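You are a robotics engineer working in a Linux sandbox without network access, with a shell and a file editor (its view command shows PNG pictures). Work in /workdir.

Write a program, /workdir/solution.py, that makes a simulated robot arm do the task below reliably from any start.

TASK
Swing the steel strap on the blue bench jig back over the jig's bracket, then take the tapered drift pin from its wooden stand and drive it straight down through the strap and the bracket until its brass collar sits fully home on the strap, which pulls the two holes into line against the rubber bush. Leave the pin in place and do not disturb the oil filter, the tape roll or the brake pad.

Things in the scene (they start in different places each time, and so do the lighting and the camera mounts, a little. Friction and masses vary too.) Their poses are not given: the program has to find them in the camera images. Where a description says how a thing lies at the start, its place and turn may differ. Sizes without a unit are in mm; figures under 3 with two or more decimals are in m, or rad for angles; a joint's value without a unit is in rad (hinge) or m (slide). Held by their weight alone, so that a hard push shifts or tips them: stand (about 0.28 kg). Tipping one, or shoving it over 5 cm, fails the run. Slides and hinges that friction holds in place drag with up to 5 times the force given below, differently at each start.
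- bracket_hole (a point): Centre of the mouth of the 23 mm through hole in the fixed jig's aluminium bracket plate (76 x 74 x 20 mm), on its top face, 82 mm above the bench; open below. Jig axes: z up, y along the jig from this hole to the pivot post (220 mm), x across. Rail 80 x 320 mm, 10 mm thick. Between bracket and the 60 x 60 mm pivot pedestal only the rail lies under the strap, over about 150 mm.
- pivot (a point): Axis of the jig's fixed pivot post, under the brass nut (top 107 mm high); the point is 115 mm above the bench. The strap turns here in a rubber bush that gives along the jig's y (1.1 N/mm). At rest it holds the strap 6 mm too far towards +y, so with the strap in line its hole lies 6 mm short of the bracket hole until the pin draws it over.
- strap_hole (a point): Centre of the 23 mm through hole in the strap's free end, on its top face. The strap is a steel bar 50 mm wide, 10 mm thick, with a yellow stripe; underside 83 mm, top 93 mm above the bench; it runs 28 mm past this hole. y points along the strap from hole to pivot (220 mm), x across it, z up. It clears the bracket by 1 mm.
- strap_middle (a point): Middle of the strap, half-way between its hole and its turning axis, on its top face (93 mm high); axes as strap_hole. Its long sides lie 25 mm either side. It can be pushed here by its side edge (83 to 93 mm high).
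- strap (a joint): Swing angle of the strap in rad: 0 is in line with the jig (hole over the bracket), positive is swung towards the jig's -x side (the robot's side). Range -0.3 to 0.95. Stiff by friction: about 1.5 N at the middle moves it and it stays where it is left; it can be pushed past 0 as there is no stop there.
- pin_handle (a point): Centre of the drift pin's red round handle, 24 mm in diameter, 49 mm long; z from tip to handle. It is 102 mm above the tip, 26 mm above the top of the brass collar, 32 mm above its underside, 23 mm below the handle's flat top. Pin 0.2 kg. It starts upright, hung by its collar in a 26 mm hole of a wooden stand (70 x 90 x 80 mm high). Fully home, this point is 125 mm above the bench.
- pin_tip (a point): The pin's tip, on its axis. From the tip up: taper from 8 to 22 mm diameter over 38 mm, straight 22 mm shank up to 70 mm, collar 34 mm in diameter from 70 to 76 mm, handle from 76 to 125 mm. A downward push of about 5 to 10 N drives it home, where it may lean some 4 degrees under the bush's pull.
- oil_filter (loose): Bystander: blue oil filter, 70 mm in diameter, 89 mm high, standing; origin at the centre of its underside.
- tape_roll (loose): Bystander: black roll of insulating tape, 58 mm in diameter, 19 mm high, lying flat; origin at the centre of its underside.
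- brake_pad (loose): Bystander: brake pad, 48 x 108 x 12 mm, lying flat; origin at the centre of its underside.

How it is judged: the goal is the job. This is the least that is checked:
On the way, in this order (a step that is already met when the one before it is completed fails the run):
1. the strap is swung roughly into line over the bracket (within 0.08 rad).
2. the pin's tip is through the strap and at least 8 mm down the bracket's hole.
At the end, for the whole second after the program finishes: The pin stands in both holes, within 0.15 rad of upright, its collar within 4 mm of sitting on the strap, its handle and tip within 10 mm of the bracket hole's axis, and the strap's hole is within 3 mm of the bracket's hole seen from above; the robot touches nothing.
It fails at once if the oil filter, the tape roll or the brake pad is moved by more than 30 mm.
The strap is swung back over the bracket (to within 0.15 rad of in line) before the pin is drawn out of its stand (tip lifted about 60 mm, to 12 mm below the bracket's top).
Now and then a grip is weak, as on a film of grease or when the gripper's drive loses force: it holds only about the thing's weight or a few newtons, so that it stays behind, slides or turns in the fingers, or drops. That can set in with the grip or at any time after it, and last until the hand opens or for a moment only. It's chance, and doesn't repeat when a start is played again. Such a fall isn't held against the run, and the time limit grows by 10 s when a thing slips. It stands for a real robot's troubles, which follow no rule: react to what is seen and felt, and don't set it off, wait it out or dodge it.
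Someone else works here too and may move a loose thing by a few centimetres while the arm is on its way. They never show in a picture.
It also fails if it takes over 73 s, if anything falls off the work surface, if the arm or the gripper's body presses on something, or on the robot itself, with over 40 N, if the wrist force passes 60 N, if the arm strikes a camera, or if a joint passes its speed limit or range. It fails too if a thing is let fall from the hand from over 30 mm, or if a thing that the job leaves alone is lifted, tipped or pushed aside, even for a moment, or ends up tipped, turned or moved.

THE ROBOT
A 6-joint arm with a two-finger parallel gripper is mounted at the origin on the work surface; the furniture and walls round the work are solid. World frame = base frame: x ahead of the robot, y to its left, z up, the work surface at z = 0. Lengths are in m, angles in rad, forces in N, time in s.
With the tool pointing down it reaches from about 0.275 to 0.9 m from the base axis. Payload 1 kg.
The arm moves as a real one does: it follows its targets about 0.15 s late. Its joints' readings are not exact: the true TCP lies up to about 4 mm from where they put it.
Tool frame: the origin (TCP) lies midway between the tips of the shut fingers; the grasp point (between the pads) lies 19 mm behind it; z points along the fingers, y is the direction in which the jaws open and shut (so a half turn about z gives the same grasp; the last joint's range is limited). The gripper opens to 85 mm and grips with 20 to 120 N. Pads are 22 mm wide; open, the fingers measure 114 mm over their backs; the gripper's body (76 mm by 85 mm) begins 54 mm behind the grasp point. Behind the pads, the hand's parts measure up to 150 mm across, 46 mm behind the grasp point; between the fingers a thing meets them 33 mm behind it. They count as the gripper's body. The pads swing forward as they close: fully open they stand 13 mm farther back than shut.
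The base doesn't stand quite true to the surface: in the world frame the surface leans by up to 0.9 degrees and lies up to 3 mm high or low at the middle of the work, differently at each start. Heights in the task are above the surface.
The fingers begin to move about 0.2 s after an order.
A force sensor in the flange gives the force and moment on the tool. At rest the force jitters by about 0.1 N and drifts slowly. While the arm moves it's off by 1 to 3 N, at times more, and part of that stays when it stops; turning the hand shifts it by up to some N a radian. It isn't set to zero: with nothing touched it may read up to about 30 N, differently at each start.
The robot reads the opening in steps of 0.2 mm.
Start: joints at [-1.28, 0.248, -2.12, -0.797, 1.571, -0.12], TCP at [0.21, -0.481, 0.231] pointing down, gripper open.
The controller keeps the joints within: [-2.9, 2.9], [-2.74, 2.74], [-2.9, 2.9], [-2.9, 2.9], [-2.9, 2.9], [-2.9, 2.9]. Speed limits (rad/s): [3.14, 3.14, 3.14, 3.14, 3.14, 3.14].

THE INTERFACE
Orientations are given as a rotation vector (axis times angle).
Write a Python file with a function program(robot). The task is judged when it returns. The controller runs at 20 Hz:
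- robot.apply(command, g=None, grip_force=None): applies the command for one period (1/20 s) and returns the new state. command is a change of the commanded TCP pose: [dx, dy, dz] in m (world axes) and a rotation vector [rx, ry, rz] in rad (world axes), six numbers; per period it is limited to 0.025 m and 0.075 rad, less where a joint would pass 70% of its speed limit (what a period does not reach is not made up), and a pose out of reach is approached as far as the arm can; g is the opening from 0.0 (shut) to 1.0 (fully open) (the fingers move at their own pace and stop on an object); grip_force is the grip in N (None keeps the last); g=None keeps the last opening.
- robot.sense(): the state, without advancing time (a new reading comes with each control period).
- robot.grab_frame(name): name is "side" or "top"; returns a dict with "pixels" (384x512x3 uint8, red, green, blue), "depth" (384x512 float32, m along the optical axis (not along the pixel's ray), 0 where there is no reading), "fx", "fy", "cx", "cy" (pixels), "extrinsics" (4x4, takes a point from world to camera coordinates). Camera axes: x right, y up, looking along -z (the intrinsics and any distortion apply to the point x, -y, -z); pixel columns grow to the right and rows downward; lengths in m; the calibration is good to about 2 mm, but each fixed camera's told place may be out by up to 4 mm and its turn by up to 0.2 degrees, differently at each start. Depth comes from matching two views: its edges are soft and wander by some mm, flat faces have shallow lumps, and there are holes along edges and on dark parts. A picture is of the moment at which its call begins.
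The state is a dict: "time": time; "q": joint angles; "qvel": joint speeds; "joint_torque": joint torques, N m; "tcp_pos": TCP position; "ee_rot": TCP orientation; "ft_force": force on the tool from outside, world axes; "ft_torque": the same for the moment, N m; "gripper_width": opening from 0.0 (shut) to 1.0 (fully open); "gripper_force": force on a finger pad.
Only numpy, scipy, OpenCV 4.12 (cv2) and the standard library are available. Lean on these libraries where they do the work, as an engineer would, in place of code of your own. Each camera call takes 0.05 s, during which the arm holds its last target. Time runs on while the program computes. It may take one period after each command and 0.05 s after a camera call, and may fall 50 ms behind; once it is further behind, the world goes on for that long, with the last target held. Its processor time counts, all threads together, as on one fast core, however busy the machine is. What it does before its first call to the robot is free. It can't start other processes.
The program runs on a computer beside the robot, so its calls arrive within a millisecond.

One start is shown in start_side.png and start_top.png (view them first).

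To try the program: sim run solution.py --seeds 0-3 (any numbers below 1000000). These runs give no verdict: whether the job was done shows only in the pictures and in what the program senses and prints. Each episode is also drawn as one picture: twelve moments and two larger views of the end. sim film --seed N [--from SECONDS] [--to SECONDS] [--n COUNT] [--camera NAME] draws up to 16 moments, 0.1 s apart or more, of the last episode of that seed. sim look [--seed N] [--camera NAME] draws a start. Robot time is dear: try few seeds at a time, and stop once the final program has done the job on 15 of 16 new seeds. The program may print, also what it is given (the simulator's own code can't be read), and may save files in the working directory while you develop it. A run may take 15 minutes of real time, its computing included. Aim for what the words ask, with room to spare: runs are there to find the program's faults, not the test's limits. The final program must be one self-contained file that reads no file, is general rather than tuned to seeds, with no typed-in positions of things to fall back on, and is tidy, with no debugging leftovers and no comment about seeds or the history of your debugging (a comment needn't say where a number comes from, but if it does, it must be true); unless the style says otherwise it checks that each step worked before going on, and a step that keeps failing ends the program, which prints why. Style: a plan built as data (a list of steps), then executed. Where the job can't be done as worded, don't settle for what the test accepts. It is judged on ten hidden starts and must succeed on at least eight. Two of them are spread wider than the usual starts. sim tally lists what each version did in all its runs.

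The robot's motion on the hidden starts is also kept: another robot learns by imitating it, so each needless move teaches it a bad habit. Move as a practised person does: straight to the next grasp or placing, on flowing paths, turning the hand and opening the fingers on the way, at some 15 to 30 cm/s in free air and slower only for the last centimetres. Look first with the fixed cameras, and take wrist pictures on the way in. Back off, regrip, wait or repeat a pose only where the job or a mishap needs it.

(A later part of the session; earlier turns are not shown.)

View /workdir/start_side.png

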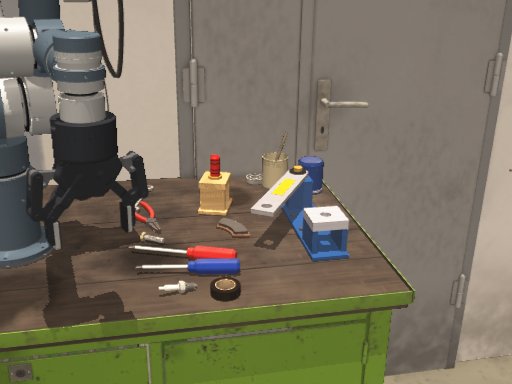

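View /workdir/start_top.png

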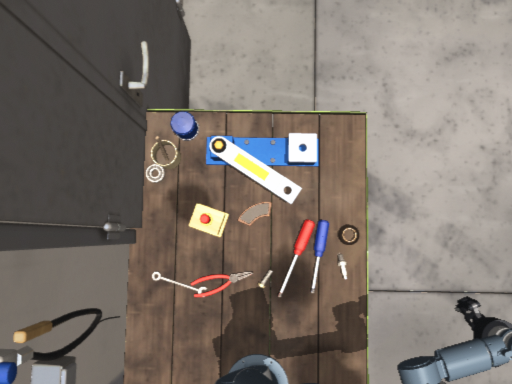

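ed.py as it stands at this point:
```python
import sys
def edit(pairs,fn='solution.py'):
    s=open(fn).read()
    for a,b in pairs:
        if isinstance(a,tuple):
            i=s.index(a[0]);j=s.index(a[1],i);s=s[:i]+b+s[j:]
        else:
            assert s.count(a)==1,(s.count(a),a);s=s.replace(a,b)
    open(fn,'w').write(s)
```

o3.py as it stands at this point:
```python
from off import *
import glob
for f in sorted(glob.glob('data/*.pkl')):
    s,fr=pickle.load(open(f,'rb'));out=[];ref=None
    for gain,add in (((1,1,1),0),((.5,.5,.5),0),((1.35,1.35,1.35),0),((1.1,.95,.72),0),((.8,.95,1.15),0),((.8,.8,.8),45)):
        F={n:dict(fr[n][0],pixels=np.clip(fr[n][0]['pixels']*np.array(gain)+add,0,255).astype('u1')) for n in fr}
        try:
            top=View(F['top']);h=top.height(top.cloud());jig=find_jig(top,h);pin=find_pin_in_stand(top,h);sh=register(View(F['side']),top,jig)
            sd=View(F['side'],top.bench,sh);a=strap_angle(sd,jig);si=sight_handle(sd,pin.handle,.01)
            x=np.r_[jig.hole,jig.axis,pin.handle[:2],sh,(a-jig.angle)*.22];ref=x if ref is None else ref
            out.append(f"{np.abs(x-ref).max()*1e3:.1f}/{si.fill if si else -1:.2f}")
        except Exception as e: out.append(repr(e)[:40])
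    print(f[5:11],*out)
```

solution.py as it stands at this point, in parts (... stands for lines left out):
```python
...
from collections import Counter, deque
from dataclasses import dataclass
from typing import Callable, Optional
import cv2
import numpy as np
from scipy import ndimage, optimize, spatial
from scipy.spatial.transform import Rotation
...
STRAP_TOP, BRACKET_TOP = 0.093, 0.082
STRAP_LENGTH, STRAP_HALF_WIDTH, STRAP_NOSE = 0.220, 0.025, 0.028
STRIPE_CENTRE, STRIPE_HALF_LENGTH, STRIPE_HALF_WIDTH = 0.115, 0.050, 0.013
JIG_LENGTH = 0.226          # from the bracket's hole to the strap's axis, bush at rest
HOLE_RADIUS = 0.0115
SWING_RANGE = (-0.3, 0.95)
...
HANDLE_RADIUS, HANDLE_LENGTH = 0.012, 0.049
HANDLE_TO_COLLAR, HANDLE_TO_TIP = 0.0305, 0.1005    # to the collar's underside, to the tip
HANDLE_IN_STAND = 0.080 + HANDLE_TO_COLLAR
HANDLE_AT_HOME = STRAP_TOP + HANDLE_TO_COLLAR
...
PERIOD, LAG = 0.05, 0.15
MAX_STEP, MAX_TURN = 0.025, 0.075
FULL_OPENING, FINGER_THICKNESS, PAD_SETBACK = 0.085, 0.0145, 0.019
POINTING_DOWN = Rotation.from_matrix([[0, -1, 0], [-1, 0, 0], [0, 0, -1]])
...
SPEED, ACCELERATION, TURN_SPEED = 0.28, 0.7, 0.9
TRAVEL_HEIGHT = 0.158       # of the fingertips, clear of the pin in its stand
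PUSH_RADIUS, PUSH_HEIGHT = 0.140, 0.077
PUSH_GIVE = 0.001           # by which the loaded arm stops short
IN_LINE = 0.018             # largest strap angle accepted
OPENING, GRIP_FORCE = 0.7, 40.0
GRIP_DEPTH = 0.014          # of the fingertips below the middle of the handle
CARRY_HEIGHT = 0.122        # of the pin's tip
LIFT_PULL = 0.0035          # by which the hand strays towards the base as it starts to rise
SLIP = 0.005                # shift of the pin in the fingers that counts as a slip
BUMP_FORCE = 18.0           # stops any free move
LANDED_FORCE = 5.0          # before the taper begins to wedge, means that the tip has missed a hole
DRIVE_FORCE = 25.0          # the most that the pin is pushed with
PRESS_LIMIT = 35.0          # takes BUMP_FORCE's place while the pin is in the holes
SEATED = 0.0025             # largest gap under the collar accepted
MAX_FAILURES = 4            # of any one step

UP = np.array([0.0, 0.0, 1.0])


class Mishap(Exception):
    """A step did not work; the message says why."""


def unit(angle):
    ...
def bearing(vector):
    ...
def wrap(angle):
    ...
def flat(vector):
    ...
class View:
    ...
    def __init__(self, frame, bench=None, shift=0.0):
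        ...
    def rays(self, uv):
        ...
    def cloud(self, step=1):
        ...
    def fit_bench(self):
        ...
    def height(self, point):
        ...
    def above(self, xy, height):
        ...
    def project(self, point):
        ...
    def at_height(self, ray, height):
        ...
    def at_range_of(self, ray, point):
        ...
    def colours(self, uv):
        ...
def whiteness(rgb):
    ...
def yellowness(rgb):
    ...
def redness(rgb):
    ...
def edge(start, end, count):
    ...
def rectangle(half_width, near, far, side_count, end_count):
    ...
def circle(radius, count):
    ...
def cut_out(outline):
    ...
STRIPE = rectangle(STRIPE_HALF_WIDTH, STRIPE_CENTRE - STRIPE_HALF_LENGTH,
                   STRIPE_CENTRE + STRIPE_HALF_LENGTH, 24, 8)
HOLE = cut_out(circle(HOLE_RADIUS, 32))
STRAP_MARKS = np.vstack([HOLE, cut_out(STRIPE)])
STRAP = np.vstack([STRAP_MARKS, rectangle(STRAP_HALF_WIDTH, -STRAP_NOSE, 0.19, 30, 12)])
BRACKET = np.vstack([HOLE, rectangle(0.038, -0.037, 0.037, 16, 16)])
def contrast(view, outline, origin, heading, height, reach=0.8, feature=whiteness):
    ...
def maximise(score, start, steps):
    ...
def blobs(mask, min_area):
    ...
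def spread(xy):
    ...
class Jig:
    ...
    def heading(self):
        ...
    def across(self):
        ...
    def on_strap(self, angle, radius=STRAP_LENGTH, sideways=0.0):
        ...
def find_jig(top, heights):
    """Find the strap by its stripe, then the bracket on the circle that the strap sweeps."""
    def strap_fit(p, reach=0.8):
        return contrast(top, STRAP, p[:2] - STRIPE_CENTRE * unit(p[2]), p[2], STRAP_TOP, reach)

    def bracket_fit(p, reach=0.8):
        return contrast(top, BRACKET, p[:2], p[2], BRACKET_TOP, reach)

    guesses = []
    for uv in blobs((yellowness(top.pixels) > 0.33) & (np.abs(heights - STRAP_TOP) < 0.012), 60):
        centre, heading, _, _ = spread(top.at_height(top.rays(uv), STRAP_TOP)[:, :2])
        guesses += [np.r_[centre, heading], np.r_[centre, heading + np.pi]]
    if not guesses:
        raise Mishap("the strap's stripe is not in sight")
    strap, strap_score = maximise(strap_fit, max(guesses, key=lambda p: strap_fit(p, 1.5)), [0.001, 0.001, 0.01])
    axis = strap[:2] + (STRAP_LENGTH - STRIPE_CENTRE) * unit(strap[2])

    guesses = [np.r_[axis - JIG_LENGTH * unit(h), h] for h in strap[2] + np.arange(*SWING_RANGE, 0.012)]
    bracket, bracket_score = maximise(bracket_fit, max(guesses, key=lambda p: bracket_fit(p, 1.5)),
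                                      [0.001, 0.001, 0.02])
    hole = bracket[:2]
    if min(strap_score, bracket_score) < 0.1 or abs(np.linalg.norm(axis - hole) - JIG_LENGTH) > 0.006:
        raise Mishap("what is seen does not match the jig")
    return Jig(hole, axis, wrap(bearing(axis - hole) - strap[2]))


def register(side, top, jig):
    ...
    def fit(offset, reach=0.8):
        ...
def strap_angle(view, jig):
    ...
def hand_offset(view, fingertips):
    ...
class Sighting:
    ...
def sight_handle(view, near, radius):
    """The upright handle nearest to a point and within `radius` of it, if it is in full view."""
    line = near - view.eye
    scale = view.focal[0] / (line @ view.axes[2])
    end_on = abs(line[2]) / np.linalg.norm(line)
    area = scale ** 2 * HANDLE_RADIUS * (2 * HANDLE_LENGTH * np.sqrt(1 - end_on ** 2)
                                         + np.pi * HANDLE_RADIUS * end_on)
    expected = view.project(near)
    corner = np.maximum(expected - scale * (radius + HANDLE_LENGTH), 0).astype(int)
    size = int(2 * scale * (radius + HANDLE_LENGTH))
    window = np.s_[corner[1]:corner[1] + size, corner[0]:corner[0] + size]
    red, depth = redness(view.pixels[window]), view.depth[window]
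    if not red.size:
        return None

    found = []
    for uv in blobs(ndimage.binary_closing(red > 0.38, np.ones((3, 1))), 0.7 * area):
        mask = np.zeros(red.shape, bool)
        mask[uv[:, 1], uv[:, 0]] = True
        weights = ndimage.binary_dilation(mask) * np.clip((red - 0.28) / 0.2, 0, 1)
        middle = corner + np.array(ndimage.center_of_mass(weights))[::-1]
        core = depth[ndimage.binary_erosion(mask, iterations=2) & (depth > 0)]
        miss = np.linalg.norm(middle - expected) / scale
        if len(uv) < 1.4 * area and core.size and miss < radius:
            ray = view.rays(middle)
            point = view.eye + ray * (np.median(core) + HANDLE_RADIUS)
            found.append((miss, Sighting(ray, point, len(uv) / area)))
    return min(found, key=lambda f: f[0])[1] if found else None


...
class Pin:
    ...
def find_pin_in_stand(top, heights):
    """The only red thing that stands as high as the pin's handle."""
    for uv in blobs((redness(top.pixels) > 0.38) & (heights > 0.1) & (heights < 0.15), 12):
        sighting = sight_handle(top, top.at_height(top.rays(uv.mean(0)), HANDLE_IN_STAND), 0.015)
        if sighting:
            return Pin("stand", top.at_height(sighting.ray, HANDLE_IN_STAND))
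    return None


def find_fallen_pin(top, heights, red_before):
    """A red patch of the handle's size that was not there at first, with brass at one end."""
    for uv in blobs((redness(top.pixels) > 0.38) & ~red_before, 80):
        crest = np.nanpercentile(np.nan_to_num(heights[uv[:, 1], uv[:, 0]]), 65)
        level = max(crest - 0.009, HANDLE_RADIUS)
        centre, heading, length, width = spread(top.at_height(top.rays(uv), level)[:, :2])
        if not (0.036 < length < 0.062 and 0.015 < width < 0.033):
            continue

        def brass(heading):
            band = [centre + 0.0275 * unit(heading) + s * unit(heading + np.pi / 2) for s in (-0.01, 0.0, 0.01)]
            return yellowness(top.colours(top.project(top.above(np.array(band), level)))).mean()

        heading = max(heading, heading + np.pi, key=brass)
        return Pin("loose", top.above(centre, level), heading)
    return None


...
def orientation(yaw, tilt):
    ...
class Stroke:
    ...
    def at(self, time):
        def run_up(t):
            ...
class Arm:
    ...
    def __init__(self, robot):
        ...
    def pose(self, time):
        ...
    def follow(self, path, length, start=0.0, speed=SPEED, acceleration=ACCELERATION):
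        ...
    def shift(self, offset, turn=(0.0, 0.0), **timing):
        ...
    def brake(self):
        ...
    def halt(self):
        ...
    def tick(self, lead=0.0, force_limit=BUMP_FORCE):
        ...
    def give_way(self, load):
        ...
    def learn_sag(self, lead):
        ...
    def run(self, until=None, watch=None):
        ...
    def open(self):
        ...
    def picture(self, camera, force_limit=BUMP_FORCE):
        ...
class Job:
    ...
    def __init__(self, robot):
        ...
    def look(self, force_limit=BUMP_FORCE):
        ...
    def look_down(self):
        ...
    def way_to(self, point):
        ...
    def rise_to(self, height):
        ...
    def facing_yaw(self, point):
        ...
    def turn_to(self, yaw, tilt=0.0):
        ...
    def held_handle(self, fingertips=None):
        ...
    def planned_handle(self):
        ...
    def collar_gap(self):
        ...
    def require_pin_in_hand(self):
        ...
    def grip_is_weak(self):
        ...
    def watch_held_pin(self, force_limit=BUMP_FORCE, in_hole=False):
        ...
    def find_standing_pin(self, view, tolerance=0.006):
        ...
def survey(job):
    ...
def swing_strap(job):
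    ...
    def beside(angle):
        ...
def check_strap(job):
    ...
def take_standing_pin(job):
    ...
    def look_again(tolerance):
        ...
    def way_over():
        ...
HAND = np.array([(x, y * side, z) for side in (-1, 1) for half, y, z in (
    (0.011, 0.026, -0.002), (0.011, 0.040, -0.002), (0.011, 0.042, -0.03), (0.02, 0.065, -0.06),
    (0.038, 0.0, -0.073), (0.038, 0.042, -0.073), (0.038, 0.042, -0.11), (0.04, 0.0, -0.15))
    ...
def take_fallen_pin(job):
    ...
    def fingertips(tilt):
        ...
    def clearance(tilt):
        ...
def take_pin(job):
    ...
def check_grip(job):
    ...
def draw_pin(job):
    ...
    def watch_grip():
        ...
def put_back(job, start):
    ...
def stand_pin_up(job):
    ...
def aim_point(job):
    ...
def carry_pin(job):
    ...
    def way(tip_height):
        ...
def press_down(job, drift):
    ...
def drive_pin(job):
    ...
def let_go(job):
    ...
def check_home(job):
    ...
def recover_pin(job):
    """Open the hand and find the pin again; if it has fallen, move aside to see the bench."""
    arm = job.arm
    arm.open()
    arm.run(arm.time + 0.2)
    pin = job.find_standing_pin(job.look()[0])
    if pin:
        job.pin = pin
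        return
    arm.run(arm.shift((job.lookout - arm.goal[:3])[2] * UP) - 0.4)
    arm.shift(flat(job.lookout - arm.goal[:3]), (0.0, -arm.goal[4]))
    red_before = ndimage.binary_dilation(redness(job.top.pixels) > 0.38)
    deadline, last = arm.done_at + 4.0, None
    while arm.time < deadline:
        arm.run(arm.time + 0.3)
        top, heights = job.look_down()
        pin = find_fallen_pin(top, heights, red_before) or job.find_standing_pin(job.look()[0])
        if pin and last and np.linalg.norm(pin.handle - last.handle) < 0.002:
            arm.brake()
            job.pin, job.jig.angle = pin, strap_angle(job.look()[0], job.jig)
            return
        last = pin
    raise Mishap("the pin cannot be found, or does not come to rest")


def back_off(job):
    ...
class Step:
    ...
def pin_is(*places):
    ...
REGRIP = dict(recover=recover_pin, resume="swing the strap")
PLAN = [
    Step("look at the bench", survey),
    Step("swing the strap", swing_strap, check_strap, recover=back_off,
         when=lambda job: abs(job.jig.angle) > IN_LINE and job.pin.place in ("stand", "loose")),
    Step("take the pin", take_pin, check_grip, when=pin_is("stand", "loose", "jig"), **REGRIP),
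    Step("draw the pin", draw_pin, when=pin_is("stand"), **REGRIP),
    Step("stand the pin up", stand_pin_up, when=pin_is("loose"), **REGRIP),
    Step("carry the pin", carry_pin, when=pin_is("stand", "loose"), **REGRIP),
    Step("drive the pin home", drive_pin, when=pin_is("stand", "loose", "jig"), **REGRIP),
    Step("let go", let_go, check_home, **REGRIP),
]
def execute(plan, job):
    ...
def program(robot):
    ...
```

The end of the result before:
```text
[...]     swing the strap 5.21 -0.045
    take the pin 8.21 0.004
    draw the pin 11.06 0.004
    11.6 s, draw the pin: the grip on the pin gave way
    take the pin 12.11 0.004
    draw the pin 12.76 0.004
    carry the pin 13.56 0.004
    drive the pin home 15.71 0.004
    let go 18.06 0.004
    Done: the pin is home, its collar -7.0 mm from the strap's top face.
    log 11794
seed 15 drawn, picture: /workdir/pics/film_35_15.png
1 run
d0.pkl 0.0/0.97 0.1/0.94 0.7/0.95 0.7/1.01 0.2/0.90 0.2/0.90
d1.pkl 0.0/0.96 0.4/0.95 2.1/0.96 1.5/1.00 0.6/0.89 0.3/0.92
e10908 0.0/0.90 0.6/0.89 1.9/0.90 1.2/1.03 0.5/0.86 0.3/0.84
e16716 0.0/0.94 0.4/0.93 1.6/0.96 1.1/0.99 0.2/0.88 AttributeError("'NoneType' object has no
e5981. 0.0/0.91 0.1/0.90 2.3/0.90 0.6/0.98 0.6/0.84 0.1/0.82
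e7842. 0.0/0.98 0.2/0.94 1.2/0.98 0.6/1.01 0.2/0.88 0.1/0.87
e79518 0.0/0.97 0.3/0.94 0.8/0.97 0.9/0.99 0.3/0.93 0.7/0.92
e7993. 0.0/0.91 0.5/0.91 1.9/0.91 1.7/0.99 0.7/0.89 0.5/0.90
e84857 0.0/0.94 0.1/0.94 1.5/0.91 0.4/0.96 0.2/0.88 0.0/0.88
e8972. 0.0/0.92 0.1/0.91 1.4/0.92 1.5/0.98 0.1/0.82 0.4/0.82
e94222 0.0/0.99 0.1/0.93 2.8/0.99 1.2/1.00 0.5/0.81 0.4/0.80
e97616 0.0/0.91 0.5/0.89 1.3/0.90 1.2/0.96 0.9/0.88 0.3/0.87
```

```bash
cd /workdir; cat > e8.py <<'E'
from ed import edit
edit([
("""    if not red.size:
        return None

""","""    if red.size < area:
        return None
    threshold = np.clip(0.65 * np.quantile(red, 1 - 0.3 * area / red.size), FAINT_RED, RED)

"""),
("binary_closing(red > 0.38,","binary_closing(red > threshold,"),
("np.clip((red - 0.28) / 0.2, 0, 1)","np.clip(0.5 + (red - threshold) / 0.2, 0, 1)"),
("(redness(top.pixels) > 0.38) & (heights > 0.1)","(redness(top.pixels) > FAINT_RED) & (heights > 0.1)"),
("(redness(top.pixels) > 0.38) & ~red_before","(redness(top.pixels) > RED) & ~red_before"),
("redness(job.top.pixels) > 0.38","redness(job.top.pixels) > RED"),
("yellowness(top.pixels) > 0.33","yellowness(top.pixels) > YELLOW"),
("UP = np.array","# Colour thresholds; glare can fade the handle to FAINT_RED.\nYELLOW, RED, FAINT_RED = 0.33, 0.38, 0.27\n\nUP = np.array"),
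])
E
python3 e8.py; python3 o3.py; python3 -m pyflakes solution.py 2>&1 | head; awk 'length>115' solution.py; sed -n 1,60p solution.py; sed -n '/^class Arm/,$p' solution.py
```

```text
d0.pkl 0.0/0.97 0.1/0.94 0.7/0.95 0.7/1.01 0.2/0.90 0.2/0.90
d1.pkl 0.0/0.96 0.4/0.95 2.1/0.96 1.5/1.00 0.6/0.89 0.3/0.94
e10908 0.0/0.90 0.6/0.89 1.9/0.90 1.2/1.03 0.5/0.87 0.4/0.90
e16716 0.0/0.94 0.3/0.93 1.6/0.96 1.1/0.99 0.2/0.88 0.8/0.88
e5981. 0.0/0.91 0.1/0.90 2.3/0.90 0.6/0.98 0.6/0.84 0.2/0.87
e7842. 0.0/0.98 0.2/0.94 1.2/0.98 0.6/1.01 0.2/0.88 0.1/0.88
e79518 0.0/0.97 0.3/0.94 0.8/0.97 0.9/0.99 0.2/0.93 0.6/0.92
e7993. 0.0/0.91 0.5/0.91 1.9/0.91 1.7/0.99 0.7/0.89 0.4/0.90
e84857 0.0/0.94 0.1/0.94 1.5/0.91 0.4/0.96 0.2/0.88 0.2/0.90
e8972. 0.0/0.92 0.1/0.91 1.4/0.92 1.5/0.98 0.1/0.82 0.3/0.86
e94222 0.0/0.99 0.1/0.99 2.8/0.99 1.2/1.00 0.5/0.82 0.3/0.91
e97616 0.0/0.91 0.5/0.90 1.3/0.90 1.2/0.96 0.9/0.88 0.3/0.90
        gaps = [p[2] - things[near, 2].max() for p, near in zip(points, tree.query_ball_point(points[:, :2], 0.006))
"""Swing the strap over the jig's bracket and drive the drift pin home through both.

Places are worked out in the top camera's frame, with heights above the bench as that
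camera sees it. The side camera is registered to this frame on the jig and does all the
watching once the arm is over the work. PLAN, at the end of the file, lists the steps.
"""
from collections import Counter, deque
from dataclasses import dataclass
from typing import Callable, Optional

import cv2
import numpy as np
from scipy import ndimage, optimize, spatial
from scipy.spatial.transform import Rotation

# The jig (m).
STRAP_TOP, BRACKET_TOP = 0.093, 0.082
STRAP_LENGTH, STRAP_HALF_WIDTH, STRAP_NOSE = 0.220, 0.025, 0.028
STRIPE_CENTRE, STRIPE_HALF_LENGTH, STRIPE_HALF_WIDTH = 0.115, 0.050, 0.013
JIG_LENGTH = 0.226          # from the bracket's hole to the strap's axis, bush at rest
HOLE_RADIUS = 0.0115
SWING_RANGE = (-0.3, 0.95)

# The pin (m). "Handle" is the middle of its red part.
HANDLE_RADIUS, HANDLE_LENGTH = 0.012, 0.049
HANDLE_TO_COLLAR, HANDLE_TO_TIP = 0.0305, 0.1005    # to the collar's underside, to the tip
HANDLE_IN_STAND = 0.080 + HANDLE_TO_COLLAR
HANDLE_AT_HOME = STRAP_TOP + HANDLE_TO_COLLAR

# The robot.
PERIOD, LAG = 0.05, 0.15
MAX_STEP, MAX_TURN = 0.025, 0.075
FULL_OPENING, FINGER_THICKNESS, PAD_SETBACK = 0.085, 0.0145, 0.019
POINTING_DOWN = Rotation.from_matrix([[0, -1, 0], [-1, 0, 0], [0, 0, -1]])

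# How the job is done.
SPEED, ACCELERATION, TURN_SPEED = 0.28, 0.7, 0.9
TRAVEL_HEIGHT = 0.158       # of the fingertips, clear of the pin in its stand
PUSH_RADIUS, PUSH_HEIGHT = 0.140, 0.077
PUSH_GIVE = 0.001           # by which the loaded arm stops short
IN_LINE = 0.018             # largest strap angle accepted
OPENING, GRIP_FORCE = 0.7, 40.0
GRIP_DEPTH = 0.014          # of the fingertips below the middle of the handle
CARRY_HEIGHT = 0.122        # of the pin's tip
LIFT_PULL = 0.0035          # by which the hand strays towards the base as it starts to rise
SLIP = 0.005                # shift of the pin in the fingers that counts as a slip
BUMP_FORCE = 18.0           # stops any free move
LANDED_FORCE = 5.0          # before the taper begins to wedge, means that the tip has missed a hole
DRIVE_FORCE = 25.0          # the most that the pin is pushed with
PRESS_LIMIT = 35.0          # takes BUMP_FORCE's place while the pin is in the holes
SEATED = 0.0025             # largest gap under the collar accepted
MAX_FAILURES = 4            # of any one step

# Colour thresholds; glare can fade the handle to FAINT_RED.
YELLOW, RED, FAINT_RED = 0.33, 0.38, 0.27

UP = np.array([0.0, 0.0, 1.0])


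class Mishap(Exception):
class Arm:
    """Streams poses (x, y, z, yaw, tilt) to the robot and stops it when it bumps into something."""

    def __init__(self, robot):
        self.robot = robot
        self.state = robot.sense()
        self.base = np.r_[self.position, bearing(self.rotation.apply([0, -1, 0])), 0.0]
        self.strokes = []
        self.opening = None
        self.sent_position, self.sent_rotation = self.position, orientation(*self.base[3:])
        self.history = deque(maxlen=16)
        self.sag, self.sag_weight = np.zeros(3), 0.0
        self.rest_force = self.force

    time = property(lambda self: self.state["time"])
    position = property(lambda self: np.array(self.state["tcp_pos"]))
    rotation = property(lambda self: Rotation.from_rotvec(self.state["ee_rot"]))
    force = property(lambda self: np.array(self.state["ft_force"]))
    width = property(lambda self: self.state["gripper_width"] * FULL_OPENING)
    goal = property(lambda self: self.pose(np.inf))
    done_at = property(lambda self: max([self.time] + [stroke.end for stroke in self.strokes]))

    def pose(self, time):
        return self.base + sum(stroke.at(time) for stroke in self.strokes)

    def follow(self, path, length, start=0.0, speed=SPEED, acceleration=ACCELERATION):
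        """Queue a stroke; returns the time at which it ends."""
        start = max(start, self.time)
        length = max(length, 1e-4)
        ramp = min(speed / acceleration, np.sqrt(length / acceleration))
        self.strokes.append(Stroke(path, start, ramp, start + length / (acceleration * ramp) + ramp))
        return self.strokes[-1].end

    def shift(self, offset, turn=(0.0, 0.0), **timing):
        """Queue a straight stroke, turning the hand on the way."""
        change = np.r_[offset, turn]
        length = max(np.linalg.norm(offset), np.linalg.norm(turn) * SPEED / TURN_SPEED)
        return self.follow(lambda s: s * change, length, **timing)

    def brake(self):
        """Drop all strokes; the hand runs on to the last target sent."""
        self.base, self.strokes = self.pose(self.time), []

    def halt(self):
        """Drop all strokes and stay where the hand now is."""
        self.brake()
        self.base[:3] = self.position

    def tick(self, lead=0.0, force_limit=BUMP_FORCE):
        """Run one control period."""
        self.state = self.robot.sense()
        pose = self.pose(self.time + PERIOD + lead)
        step = pose[:3] - self.sag - self.sent_position
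        turn = (orientation(*pose[3:]) * self.sent_rotation.inv()).as_rotvec()
        step /= max(1.0, np.linalg.norm(step) / MAX_STEP)
        turn /= max(1.0, np.linalg.norm(turn) / MAX_TURN)
        self.state = self.robot.apply(np.r_[step, turn], g=self.opening, grip_force=GRIP_FORCE)
        self.sent_position = self.sent_position + step
        self.sent_rotation = Rotation.from_rotvec(turn) * self.sent_rotation

        self.base = self.base + sum(s.at(s.end) for s in self.strokes if s.end <= self.time)
        self.strokes = [s for s in self.strokes if s.end > self.time]
        self.learn_sag(lead)
        load = self.force - self.rest_force
        if np.linalg.norm(load) > force_limit:
            self.give_way(load)
            raise Mishap("the hand bumped into something")
        if np.linalg.norm(load) < BUMP_FORCE / 2:
            self.rest_force = self.rest_force + 0.02 * load

    def give_way(self, load):
        """Stop, and ease off the way the load pushes."""
        self.halt()
        self.base[:3] += 0.003 * load / np.linalg.norm(load)
        for _ in range(6):
            self.tick(force_limit=np.inf)

    def learn_sag(self, lead):
        """The first reading lies some mm off the controller's own target: average that out,
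        trusting slow moments most."""
        self.history.append(np.r_[self.time + lead, self.sent_position])
        if len(self.history) == self.history.maxlen:
            times, *sent = np.array(self.history).T
            due, earlier = np.array([np.interp([self.time - LAG, self.time - 2 * LAG], times, s) for s in sent]).T
            speed = (np.linalg.norm(self.sent_position - due) + np.linalg.norm(due - earlier)) / (2 * LAG)
            weight = 1 / (1 + (speed / 0.04) ** 2)
            self.sag_weight += weight
            self.sag = self.sag + weight / self.sag_weight * (self.position - due - self.sag)

    def run(self, until=None, watch=None):
        """Move on until the given time, by default until the hand has arrived, calling `watch`
        after each period."""
        until = self.done_at + LAG if until is None else until
        while self.time < until - PERIOD / 2:
            self.tick()
            if watch:
                watch()

    def open(self):
        """Open the fingers and wait until they are off the handle."""
        self.opening = OPENING
        deadline = self.time + 0.8
        while self.time < deadline and self.width < 2 * HANDLE_RADIUS + 0.004:
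            self.tick(force_limit=PRESS_LIMIT)

    def picture(self, camera, force_limit=BUMP_FORCE):
        """A frame and the hand's position at its moment. The command before it runs a little
        ahead, so that the period spent on the picture does not check the motion."""
        if self.strokes:
            self.tick(PERIOD / 2, force_limit)
        self.state = self.robot.sense()
        position = self.position
        frame = self.robot.grab_frame(camera)
        self.state = self.robot.sense()
        return frame, position


# ---------------------------------------------------------------- the job

class Job:
    """What is known about the scene and about the pin in the hand."""

    def __init__(self, robot):
        self.arm = Arm(robot)
        self.lookout = self.arm.position    # where the arm hides nothing from the cameras
        self.top = None             # the first top view, which defines the frame
        self.side_shift = None      # registers the side camera to that frame
        self.side_eye = None
        self.bias = None            # the robot's reading of a point, less the point
        self.jig = None
        self.pin = None
        self.stand = None           # where the handle is when the pin hangs in its stand
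        self.stand_error = np.zeros(3)  # what the side camera makes of that, less the truth
        self.stand_fill = 0.0       # the handle's apparent size there when nothing hides it
        self.hold = None            # the handle in the tool frame
        self.slide = 0.0            # how far the pin has risen in the fingers
        self.tried_cramped = False  # has the hand already felt its way down to a pin close to something?

    def look(self, force_limit=BUMP_FORCE):
        """A side view and the fingertips' position in it."""
        frame, position = self.arm.picture("side", force_limit)
        return View(frame, self.top.bench, self.side_shift), position - self.bias

    def look_down(self):
        top = View(self.arm.picture("top")[0], self.top and self.top.bench)
        return top, top.height(top.cloud())

    def way_to(self, point):
        """From where the queued strokes leave the fingertips to a point."""
        return point + self.bias - self.arm.goal[:3]

    def rise_to(self, height):
        return (height - self.top.height(self.arm.goal[:3] - self.bias)) * UP

    def facing_yaw(self, point):
        """The yaw at which the side camera looks between the fingers at a point."""
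        return bearing(point[:2] - self.side_eye[:2]) - np.pi / 2

    def turn_to(self, yaw, tilt=0.0):
        """The turn to this yaw, or to the equal grasp half a turn from it if that is nearer."""
        now = self.arm.goal[3:]
        return np.array([wrap(2 * (yaw - now[0])) / 2, tilt - now[1]])

    def held_handle(self, fingertips=None):
        fingertips = self.arm.position - self.bias if fingertips is None else fingertips
        return fingertips + self.arm.rotation.apply(self.hold) + self.slide * UP

    def planned_handle(self):
        goal = self.arm.goal
        return goal[:3] - self.bias + orientation(*goal[3:]).apply(self.hold) + self.slide * UP

    def collar_gap(self):
        return self.top.height(self.pin.handle) - HANDLE_AT_HOME

    def require_pin_in_hand(self):
        if abs(self.arm.width - 2 * HANDLE_RADIUS) > 0.006:
            self.arm.brake()
            raise Mishap("the handle is not between the fingers")

    def grip_is_weak(self):
        return self.arm.state["gripper_force"] < 0.45 * GRIP_FORCE

    def watch_held_pin(self, force_limit=BUMP_FORCE, in_hole=False):
        """Look at the upright pin in the hand. Seen to one side, it corrects the robot's bias,
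        as the jaws centre it; seen higher or lower, it has slid. Returns whether it was seen."""
        view, fingertips = self.look(force_limit)
        expected = self.held_handle(fingertips)
        sighting = sight_handle(view, expected, 0.06)
        if sighting:
            seen = view.at_range_of(sighting.ray, flat(self.jig.hole) if in_hole else expected)
            self.slide += seen[2] - expected[2]
            if not in_hole:
                self.bias = self.bias - flat(seen - expected)
        return sighting is not None

    def find_standing_pin(self, view, tolerance=0.006):
        """The pin, if it is seen standing in the jig or in its stand. The side camera judges
        distance less well than direction, so the stand's changes only by more than `tolerance`."""
        for near, radius in ((self.stand, 0.09), (view.above(self.jig.hole, HANDLE_AT_HOME + 0.02), 0.05)):
            sighting = sight_handle(view, near, radius)
            if not sighting:
                continue
            height = view.height(sighting.point)
            if np.linalg.norm(sighting.point[:2] - self.jig.hole) < 0.035 and height > STRAP_TOP + 0.01:
                if height > HANDLE_AT_HOME + 0.015:     # so high up, it may lean any way
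                    return Pin("jig", sighting.point)
                handle = view.at_range_of(sighting.ray, flat(self.jig.hole))
                return Pin("home" if view.height(handle) < HANDLE_AT_HOME + SEATED else "jig", handle)
            if abs(height - HANDLE_IN_STAND) < 0.008 and sighting.fill > 0.9 * self.stand_fill:
                handle = view.at_height(sighting.ray, HANDLE_IN_STAND) - self.stand_error
                moved = np.linalg.norm(handle - self.stand) > tolerance
                self.stand = view.at_range_of(sighting.ray, handle if moved else self.stand)
                self.stand = view.above(self.stand, HANDLE_IN_STAND)
                return Pin("stand", self.stand)
        return None


def survey(job):
    """Find the jig and the pin, and put both cameras in one frame."""
    top, heights = job.look_down()
    frame, _ = job.arm.picture("side")
    job.top, job.jig, job.pin = top, find_jig(top, heights), find_pin_in_stand(top, heights)
    if not job.pin:
        raise Mishap("the pin is not in sight")
    job.side_shift = register(View(frame), top, job.jig)
    job.bias = -job.side_shift / 2      # the cameras err independently, so take their mean
    side = View(frame, top.bench, job.side_shift)
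    job.side_eye, job.stand = side.eye, job.pin.handle
    sighting = sight_handle(side, job.stand, 0.01)
    if sighting:
        job.stand_error = side.at_height(sighting.ray, HANDLE_IN_STAND) - job.stand
        job.stand_fill = sighting.fill


def swing_strap(job):
    """Push the strap round with the shut fingers, measuring the last stretch on the way."""
< truncated lines 310-345 >


def take_standing_pin(job):
    """Come down round the handle from above, following it if it is moved meanwhile."""
    arm = job.arm

    def look_again(tolerance):
        """Update the pin's place and the robot's bias; returns how far the pin has moved."""
        view, fingertips = job.look()
        before, job.pin = job.pin, job.find_standing_pin(view, tolerance) or job.pin
        job.bias = job.bias - hand_offset(view, fingertips)
        return np.linalg.norm(job.pin.handle - before.handle)

    def way_over():
        return job.way_to(job.pin.handle + (TRAVEL_HEIGHT - HANDLE_IN_STAND) * UP)

    arm.opening = OPENING
    if np.linalg.norm(way_over()[:2]) > 0.01 or abs(arm.goal[4]) > 0.01:
        arrival = arm.shift(way_over(), job.turn_to(job.facing_yaw((job.pin.handle + flat(job.jig.hole)) / 2)))
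        tolerance = 0.007
        while arm.time < arrival - 0.3:
            # On the way the fingers may hide part of the handle, so only a clear move counts.
            last_look = arm.time > arrival - 0.95
            arm.run(arrival - 0.3 if last_look else arm.time + 0.45)
            moved = look_again(tolerance if last_look else 0.012)
            corrected = arm.shift(way_over())
            if moved > 0.007:
                arrival, tolerance = max(arrival, corrected + 0.3), 0.001

    lowered = arm.shift(job.way_to(job.pin.handle - GRIP_DEPTH * UP), speed=0.15, acceleration=0.5)
    arm.run(lowered - 0.35)
    if look_again(0.009) > 0.009:
        arm.halt()
        arm.run(arm.shift(job.rise_to(job.top.height(job.pin.handle) + HANDLE_LENGTH)))
        raise Mishap("the pin was moved")
    arm.shift(flat(job.way_to(job.pin.handle)))
    arm.run(lowered - 0.05)
    if job.pin.place == "jig":
        # Shutting over the holes sets a leaning pin straight.
        jaws = flat(unit(arm.goal[3]))
        correction = (flat(job.jig.hole) - job.pin.handle) @ jaws * jaws
        arm.shift(correction)
        job.pin.handle = job.pin.handle + correction


# Points on the half-open hand (tool frame) that have to stay clear of things.
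HAND = np.array([(x, y * side, z) for side in (-1, 1) for half, y, z in (
    (0.011, 0.026, -0.002), (0.011, 0.040, -0.002), (0.011, 0.042, -0.03), (0.02, 0.065, -0.06),
    (0.038, 0.0, -0.073), (0.038, 0.042, -0.073), (0.038, 0.042, -0.11), (0.04, 0.0, -0.15))
    for x in (-half, half)])


def take_fallen_pin(job):
    """Take a lying pin with the hand slanted along it, so that a quarter turn stands it up."""
    arm, pin = job.arm, job.pin
    top, heights = job.look_down()
    on_robot = ndimage.binary_dilation(heights > 0.15, iterations=6)
    things = top.cloud()[(heights > 0.012) & ~on_robot]
    lengthwise = (things - pin.handle)[:, :2] @ unit(pin.heading)
    crosswise = (things - pin.handle)[:, :2] @ unit(pin.heading + np.pi / 2)
    things = things[(np.abs(crosswise) > 0.022) | (lengthwise < -0.035) | (lengthwise > HANDLE_TO_TIP)]
    tree = spatial.cKDTree(things[:, :2])
    yaw = pin.heading - np.pi / 2

    def fingertips(tilt):
        tool = orientation(yaw, tilt)
        point = pin.handle - 0.002 * flat(unit(pin.heading)) + PAD_SETBACK * tool.apply(UP)
        return point + (HANDLE_RADIUS * (np.sin(tilt) - 1) + 0.002 + pin.handle[2] - point[2]) * UP

    def clearance(tilt):
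        points = fingertips(tilt) + orientation(yaw, tilt).apply(HAND)
        gaps = [p[2] - things[near, 2].max() for p, near in zip(points, tree.query_ball_point(points[:, :2], 0.006))
                if near]
        return min(gaps + [0.005])

    tilt = max(np.radians([45, 37, 53, 30]), key=clearance)
    grasp, approach = fingertips(tilt), orientation(yaw, tilt).apply(UP)
    cramped = clearance(tilt) < 0
    if cramped and job.tried_cramped:
        raise Mishap("there is no room for the hand where the pin lies")
    job.tried_cramped |= cramped

    # Of the two equal grasps, take the one that leaves the last joint nearest its middle.
    level_yaw = arm.goal[3] + arm.state["q"][5] + wrap(bearing(grasp - 0.2 * approach) - bearing(arm.position))
    half_turns = round((level_yaw - yaw) / np.pi)
    turn = np.array([yaw + half_turns * np.pi, tilt * (-1) ** half_turns]) - arm.goal[3:]
    arm.opening = 0.56
    arrival = arm.shift(job.way_to(top.above(grasp, TRAVEL_HEIGHT)), turn)
    arm.run(arm.shift(job.way_to(grasp + 0.012 * UP), start=arrival - 0.25,
                      speed=0.04 if cramped else 0.12) + LAG)

    # Feel for what the pin lies on, and stay just off it.
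    free = arm.force[2]
    end = arm.shift(-0.018 * UP, speed=0.02)
    while arm.time < end + LAG and arm.force[2] - free < 4.0:
        arm.tick()
    arm.halt()
    arm.shift(0.003 * UP)


def take_pin(job):
    arm = job.arm
    (take_fallen_pin if job.pin.place == "loose" else take_standing_pin)(job)
    arm.opening = 0.0
    deadline = arm.time + 1.0
    while arm.time < deadline and not (arm.width < 0.03 and arm.state["gripper_force"] > 0.7 * GRIP_FORCE):
        arm.tick()
    job.hold = arm.rotation.inv().apply(job.pin.handle + job.bias - arm.position)
    job.hold[1] = 0.0
    job.slide = 0.0


def check_grip(job):
    job.require_pin_in_hand()
    if job.grip_is_weak():
        raise Mishap("the grip is weak")


def draw_pin(job):
    """Lift the pin out of its stand, or put it back at once if the grip fails."""
    arm = job.arm
    start = arm.goal[:3]

    def watch_grip():
        job.require_pin_in_hand()
        if job.slide < -SLIP or job.grip_is_weak():
            put_back(job, start)
            raise Mishap("the grip on the pin gave way")

    lifted = arm.shift(job.rise_to(CARRY_HEIGHT + HANDLE_TO_TIP - GRIP_DEPTH), speed=0.2, acceleration=0.4)
    arm.shift(flat(LIFT_PULL * unit(bearing(start))))
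    for lead in (0.62, 0.36):
        arm.run(lifted - lead, watch_grip)
        job.watch_held_pin()
        watch_grip()


def put_back(job, start):
    """Stop the lift and, if the pin is coming out of its stand, lower it in again."""
    arm = job.arm
    arm.brake()
    if job.slide < -SLIP and job.held_handle()[2] - job.stand[2] < 0.008:
        return
    arm.run(watch=job.require_pin_in_hand)
    job.watch_held_pin()
    down = min(job.stand[2] + 0.003 - job.planned_handle()[2], 0.0)
    arm.run(arm.shift(flat(start - arm.goal[:3]) + down * UP, speed=0.07), job.require_pin_in_hand)


def stand_pin_up(job):
    """Lift a fallen pin and turn it upright, the hand leaning away from the side camera."""
    arm = job.arm
    yaw, tilt = arm.goal[3:]
    final_yaw = job.facing_yaw(job.jig.hole) - (np.pi if tilt < 0 else 0.0)
    lifted = arm.shift(job.rise_to(CARRY_HEIGHT + HANDLE_TO_TIP + 0.01), speed=0.2)
    turned = arm.shift(np.zeros(3), (final_yaw - yaw, -np.sign(tilt) * np.pi / 2), start=lifted - 0.5)
    arm.run(turned - 0.5, job.require_pin_in_hand)


def aim_point(job):
    """Midway between the two holes, where the pin's tip has most room."""
    return (job.jig.hole + job.jig.on_strap(job.jig.angle)) / 2


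def carry_pin(job):
    """Bring the tip over the holes, correcting for where the pin is seen to be in the hand."""
    arm = job.arm

    def way(tip_height):
        return job.top.above(aim_point(job), tip_height + HANDLE_TO_TIP) - job.planned_handle()

    hover = STRAP_TOP + 0.012
    arrival = arm.shift(way(CARRY_HEIGHT))
    arm.shift(way(hover), start=arrival - 0.3, acceleration=0.2)
    while arm.time < arrival:
        arm.run(arrival if arm.time > arrival - 0.55 else arm.time + 0.35, job.require_pin_in_hand)
        job.watch_held_pin()
        arm.shift(way(hover))


def press_down(job, drift):
    """Lower the pin to its home height, moving over by `drift` as the taper enters the bracket
    and giving way to sideways force. The collar cannot be relied on to stop the pin, so the
    camera measures what is left to go. If the pin jams, returns the height at which its tip
    was last free."""
    arm = job.arm
    free = arm.force
    speed, drifted, last_free = 0.0, 0.0, STRAP_TOP
    ticks, landed, stalled, arrived = 0, 0, 0, 0
    while arrived < 3:
        job.require_pin_in_hand()
        height = job.top.height(job.held_handle())
        tip = height - HANDLE_TO_TIP
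        entered = tip < BRACKET_TOP - 0.005
        to_go = max(job.top.height(job.planned_handle()) - HANDLE_AT_HOME + 0.0005, 0.0)
        load = arm.force - free
        side_load = np.linalg.norm(load[:2])

        if load[2] < 1.5:
            last_free = tip - job.slide
        landed = landed + 1 if tip > BRACKET_TOP - 0.02 and load[2] > LANDED_FORCE + side_load / 2 else 0
        stalled = stalled + 1 if load[2] > 0.8 * DRIVE_FORCE else 0
        if landed > 1 or stalled > 15 or load[2] > DRIVE_FORCE:
            arm.give_way(load)
            return last_free if height > HANDLE_AT_HOME + SEATED else None
        if job.top.height(arm.goal[:3] - job.bias) < STRAP_TOP + 0.002 and to_go > 0.001:
            raise Mishap("the fingers slid down the handle")

        ease = np.clip((DRIVE_FORCE - load[2]) / 18, 0, 1) * np.clip((10 - side_load) / 6, 0.2, 1)
        speed = min(speed + 0.02, ease * (0.06 if entered else 0.035), np.sqrt(0.2 * to_go))
        down = min(speed * PERIOD, to_go)
        sideways = np.zeros(2)
        if tip < STRAP_TOP and side_load > 1.5:
            sideways += min(0.003 * (side_load - 1.5), 0.015) * PERIOD * load[:2] / side_load
        if entered and drifted < 1:
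            drifted += down / 0.025
            sideways += drift * down / 0.025
        arm.base = arm.base + np.r_[sideways, -down, 0.0, 0.0]
        arm.tick(force_limit=PRESS_LIMIT)

        ticks += 1
        arrived = arrived + 1 if to_go < 0.0005 else 0
        if entered and (ticks % 6 == 0 or arrived == 2):
            job.watch_held_pin(PRESS_LIMIT, in_hole=True)
    return None


def drive_pin(job):
    """Drive the pin home; if its tip lands beside a hole, lift it and try a little further over."""
    arm = job.arm
    tip = press_down(job, job.jig.hole - job.planned_handle()[:2])
    if tip is None:
        return
    # The strap's hole lies nearer the pivot than the bracket's, so what was hit tells the way.
    along = unit(job.jig.heading) * (1 if tip > BRACKET_TOP + 0.004 else -1)
    across = job.jig.across
    for offset in 0.006 * np.array([along, -along, 2 * along, across, -across, -2 * along]):
        move = job.top.above(aim_point(job) + offset, STRAP_TOP + 0.006 + HANDLE_TO_TIP) - job.planned_handle()
        lifted = arm.shift(move[2] * UP)
        arm.run(arm.shift(flat(move), start=lifted - 0.1) + PERIOD)
        job.watch_held_pin()
        tip = press_down(job, job.jig.hole - aim_point(job))
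        if tip is None:
            return
    raise Mishap("the pin does not go in")


def let_go(job):
    """Open the fingers and draw them clear of the handle."""
    arm = job.arm
    arm.open()
    if np.linalg.norm(job.way_to(job.top.above(job.jig.hole, HANDLE_AT_HOME))) < 0.07:
        arm.run(arm.shift(-0.06 * orientation(*arm.goal[3:]).apply(UP), speed=0.2))


def check_home(job):
    pin = job.find_standing_pin(job.look()[0])
    if not pin or pin.place == "stand":
        raise Mishap("the pin is not seen standing in the jig")
    job.pin = pin
    if pin.place != "home":
        raise Mishap(f"the collar is {job.collar_gap() * 1000:.0f} mm above the strap")


def recover_pin(job):
    """Open the hand and find the pin again; if it has fallen, move aside to see the bench."""
    arm = job.arm
    arm.open()
    arm.run(arm.time + 0.2)
    pin = job.find_standing_pin(job.look()[0])
    if pin:
        job.pin = pin
        return
    arm.run(arm.shift((job.lookout - arm.goal[:3])[2] * UP) - 0.4)
    arm.shift(flat(job.lookout - arm.goal[:3]), (0.0, -arm.goal[4]))
    red_before = ndimage.binary_dilation(redness(job.top.pixels) > RED)
    deadline, last = arm.done_at + 4.0, None
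    while arm.time < deadline:
        arm.run(arm.time + 0.3)
        top, heights = job.look_down()
        pin = find_fallen_pin(top, heights, red_before) or job.find_standing_pin(job.look()[0])
        if pin and last and np.linalg.norm(pin.handle - last.handle) < 0.002:
            arm.brake()
            job.pin, job.jig.angle = pin, strap_angle(job.look()[0], job.jig)
            return
        last = pin
    raise Mishap("the pin cannot be found, or does not come to rest")


def back_off(job):
    """Lift the hand clear and measure the strap again."""
    job.arm.run(job.arm.shift(job.rise_to(TRAVEL_HEIGHT)))
    job.jig.angle = strap_angle(job.look()[0], job.jig)


# ---------------------------------------------------------------- the plan

@dataclass(frozen=True)
class Step:
    """`act` and `check` raise Mishap on failure; the plan then runs `recover` and goes on
    from the step named in `resume` (by default this one)."""
    name: str
    act: Callable
    check: Optional[Callable] = None
    when: Callable = lambda job: True
    recover: Optional[Callable] = None
    resume: Optional[str] = None


def pin_is(*places):
    return lambda job: job.pin.place in places


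REGRIP = dict(recover=recover_pin, resume="swing the strap")

PLAN = [
    Step("look at the bench", survey),
    Step("swing the strap", swing_strap, check_strap, recover=back_off,
         when=lambda job: abs(job.jig.angle) > IN_LINE and job.pin.place in ("stand", "loose")),
    Step("take the pin", take_pin, check_grip, when=pin_is("stand", "loose", "jig"), **REGRIP),
    Step("draw the pin", draw_pin, when=pin_is("stand"), **REGRIP),
    Step("stand the pin up", stand_pin_up, when=pin_is("loose"), **REGRIP),
    Step("carry the pin", carry_pin, when=pin_is("stand", "loose"), **REGRIP),
    Step("drive the pin home", drive_pin, when=pin_is("stand", "loose", "jig"), **REGRIP),
    Step("let go", let_go, check_home, **REGRIP),
]


def execute(plan, job):
    """Run the plan; returns why it was given up, or None if it was completed."""
    names = [step.name for step in plan]
    failures = Counter()
    index, recovering = 0, False
    while index < len(plan):
        step = plan[index]
        try:
            if recovering:
                if step.recover:
                    step.recover(job)
                index, recovering = names.index(step.resume or step.name), False
                continue
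            if step.when(job):
                step.act(job)
                if step.check:
                    step.check(job)
            index += 1
        except Mishap as mishap:
            print(f"{job.arm.time:.1f} s, {step.name}: {mishap}")
            recovering = True
            failures[step.name] += 1
            if failures[step.name] == MAX_FAILURES:
                return f"'{step.name}' failed {MAX_FAILURES} times, last because {mishap}"
    return None


def program(robot):
    job = Job(robot)
    reason = execute(PLAN, job)
    if reason:
        print(f"Stopped: {reason}.")
    else:
        print(f"Done: the pin is home, its collar {job.collar_gap() * 1000:+.1f} mm from the strap's top face.")
```

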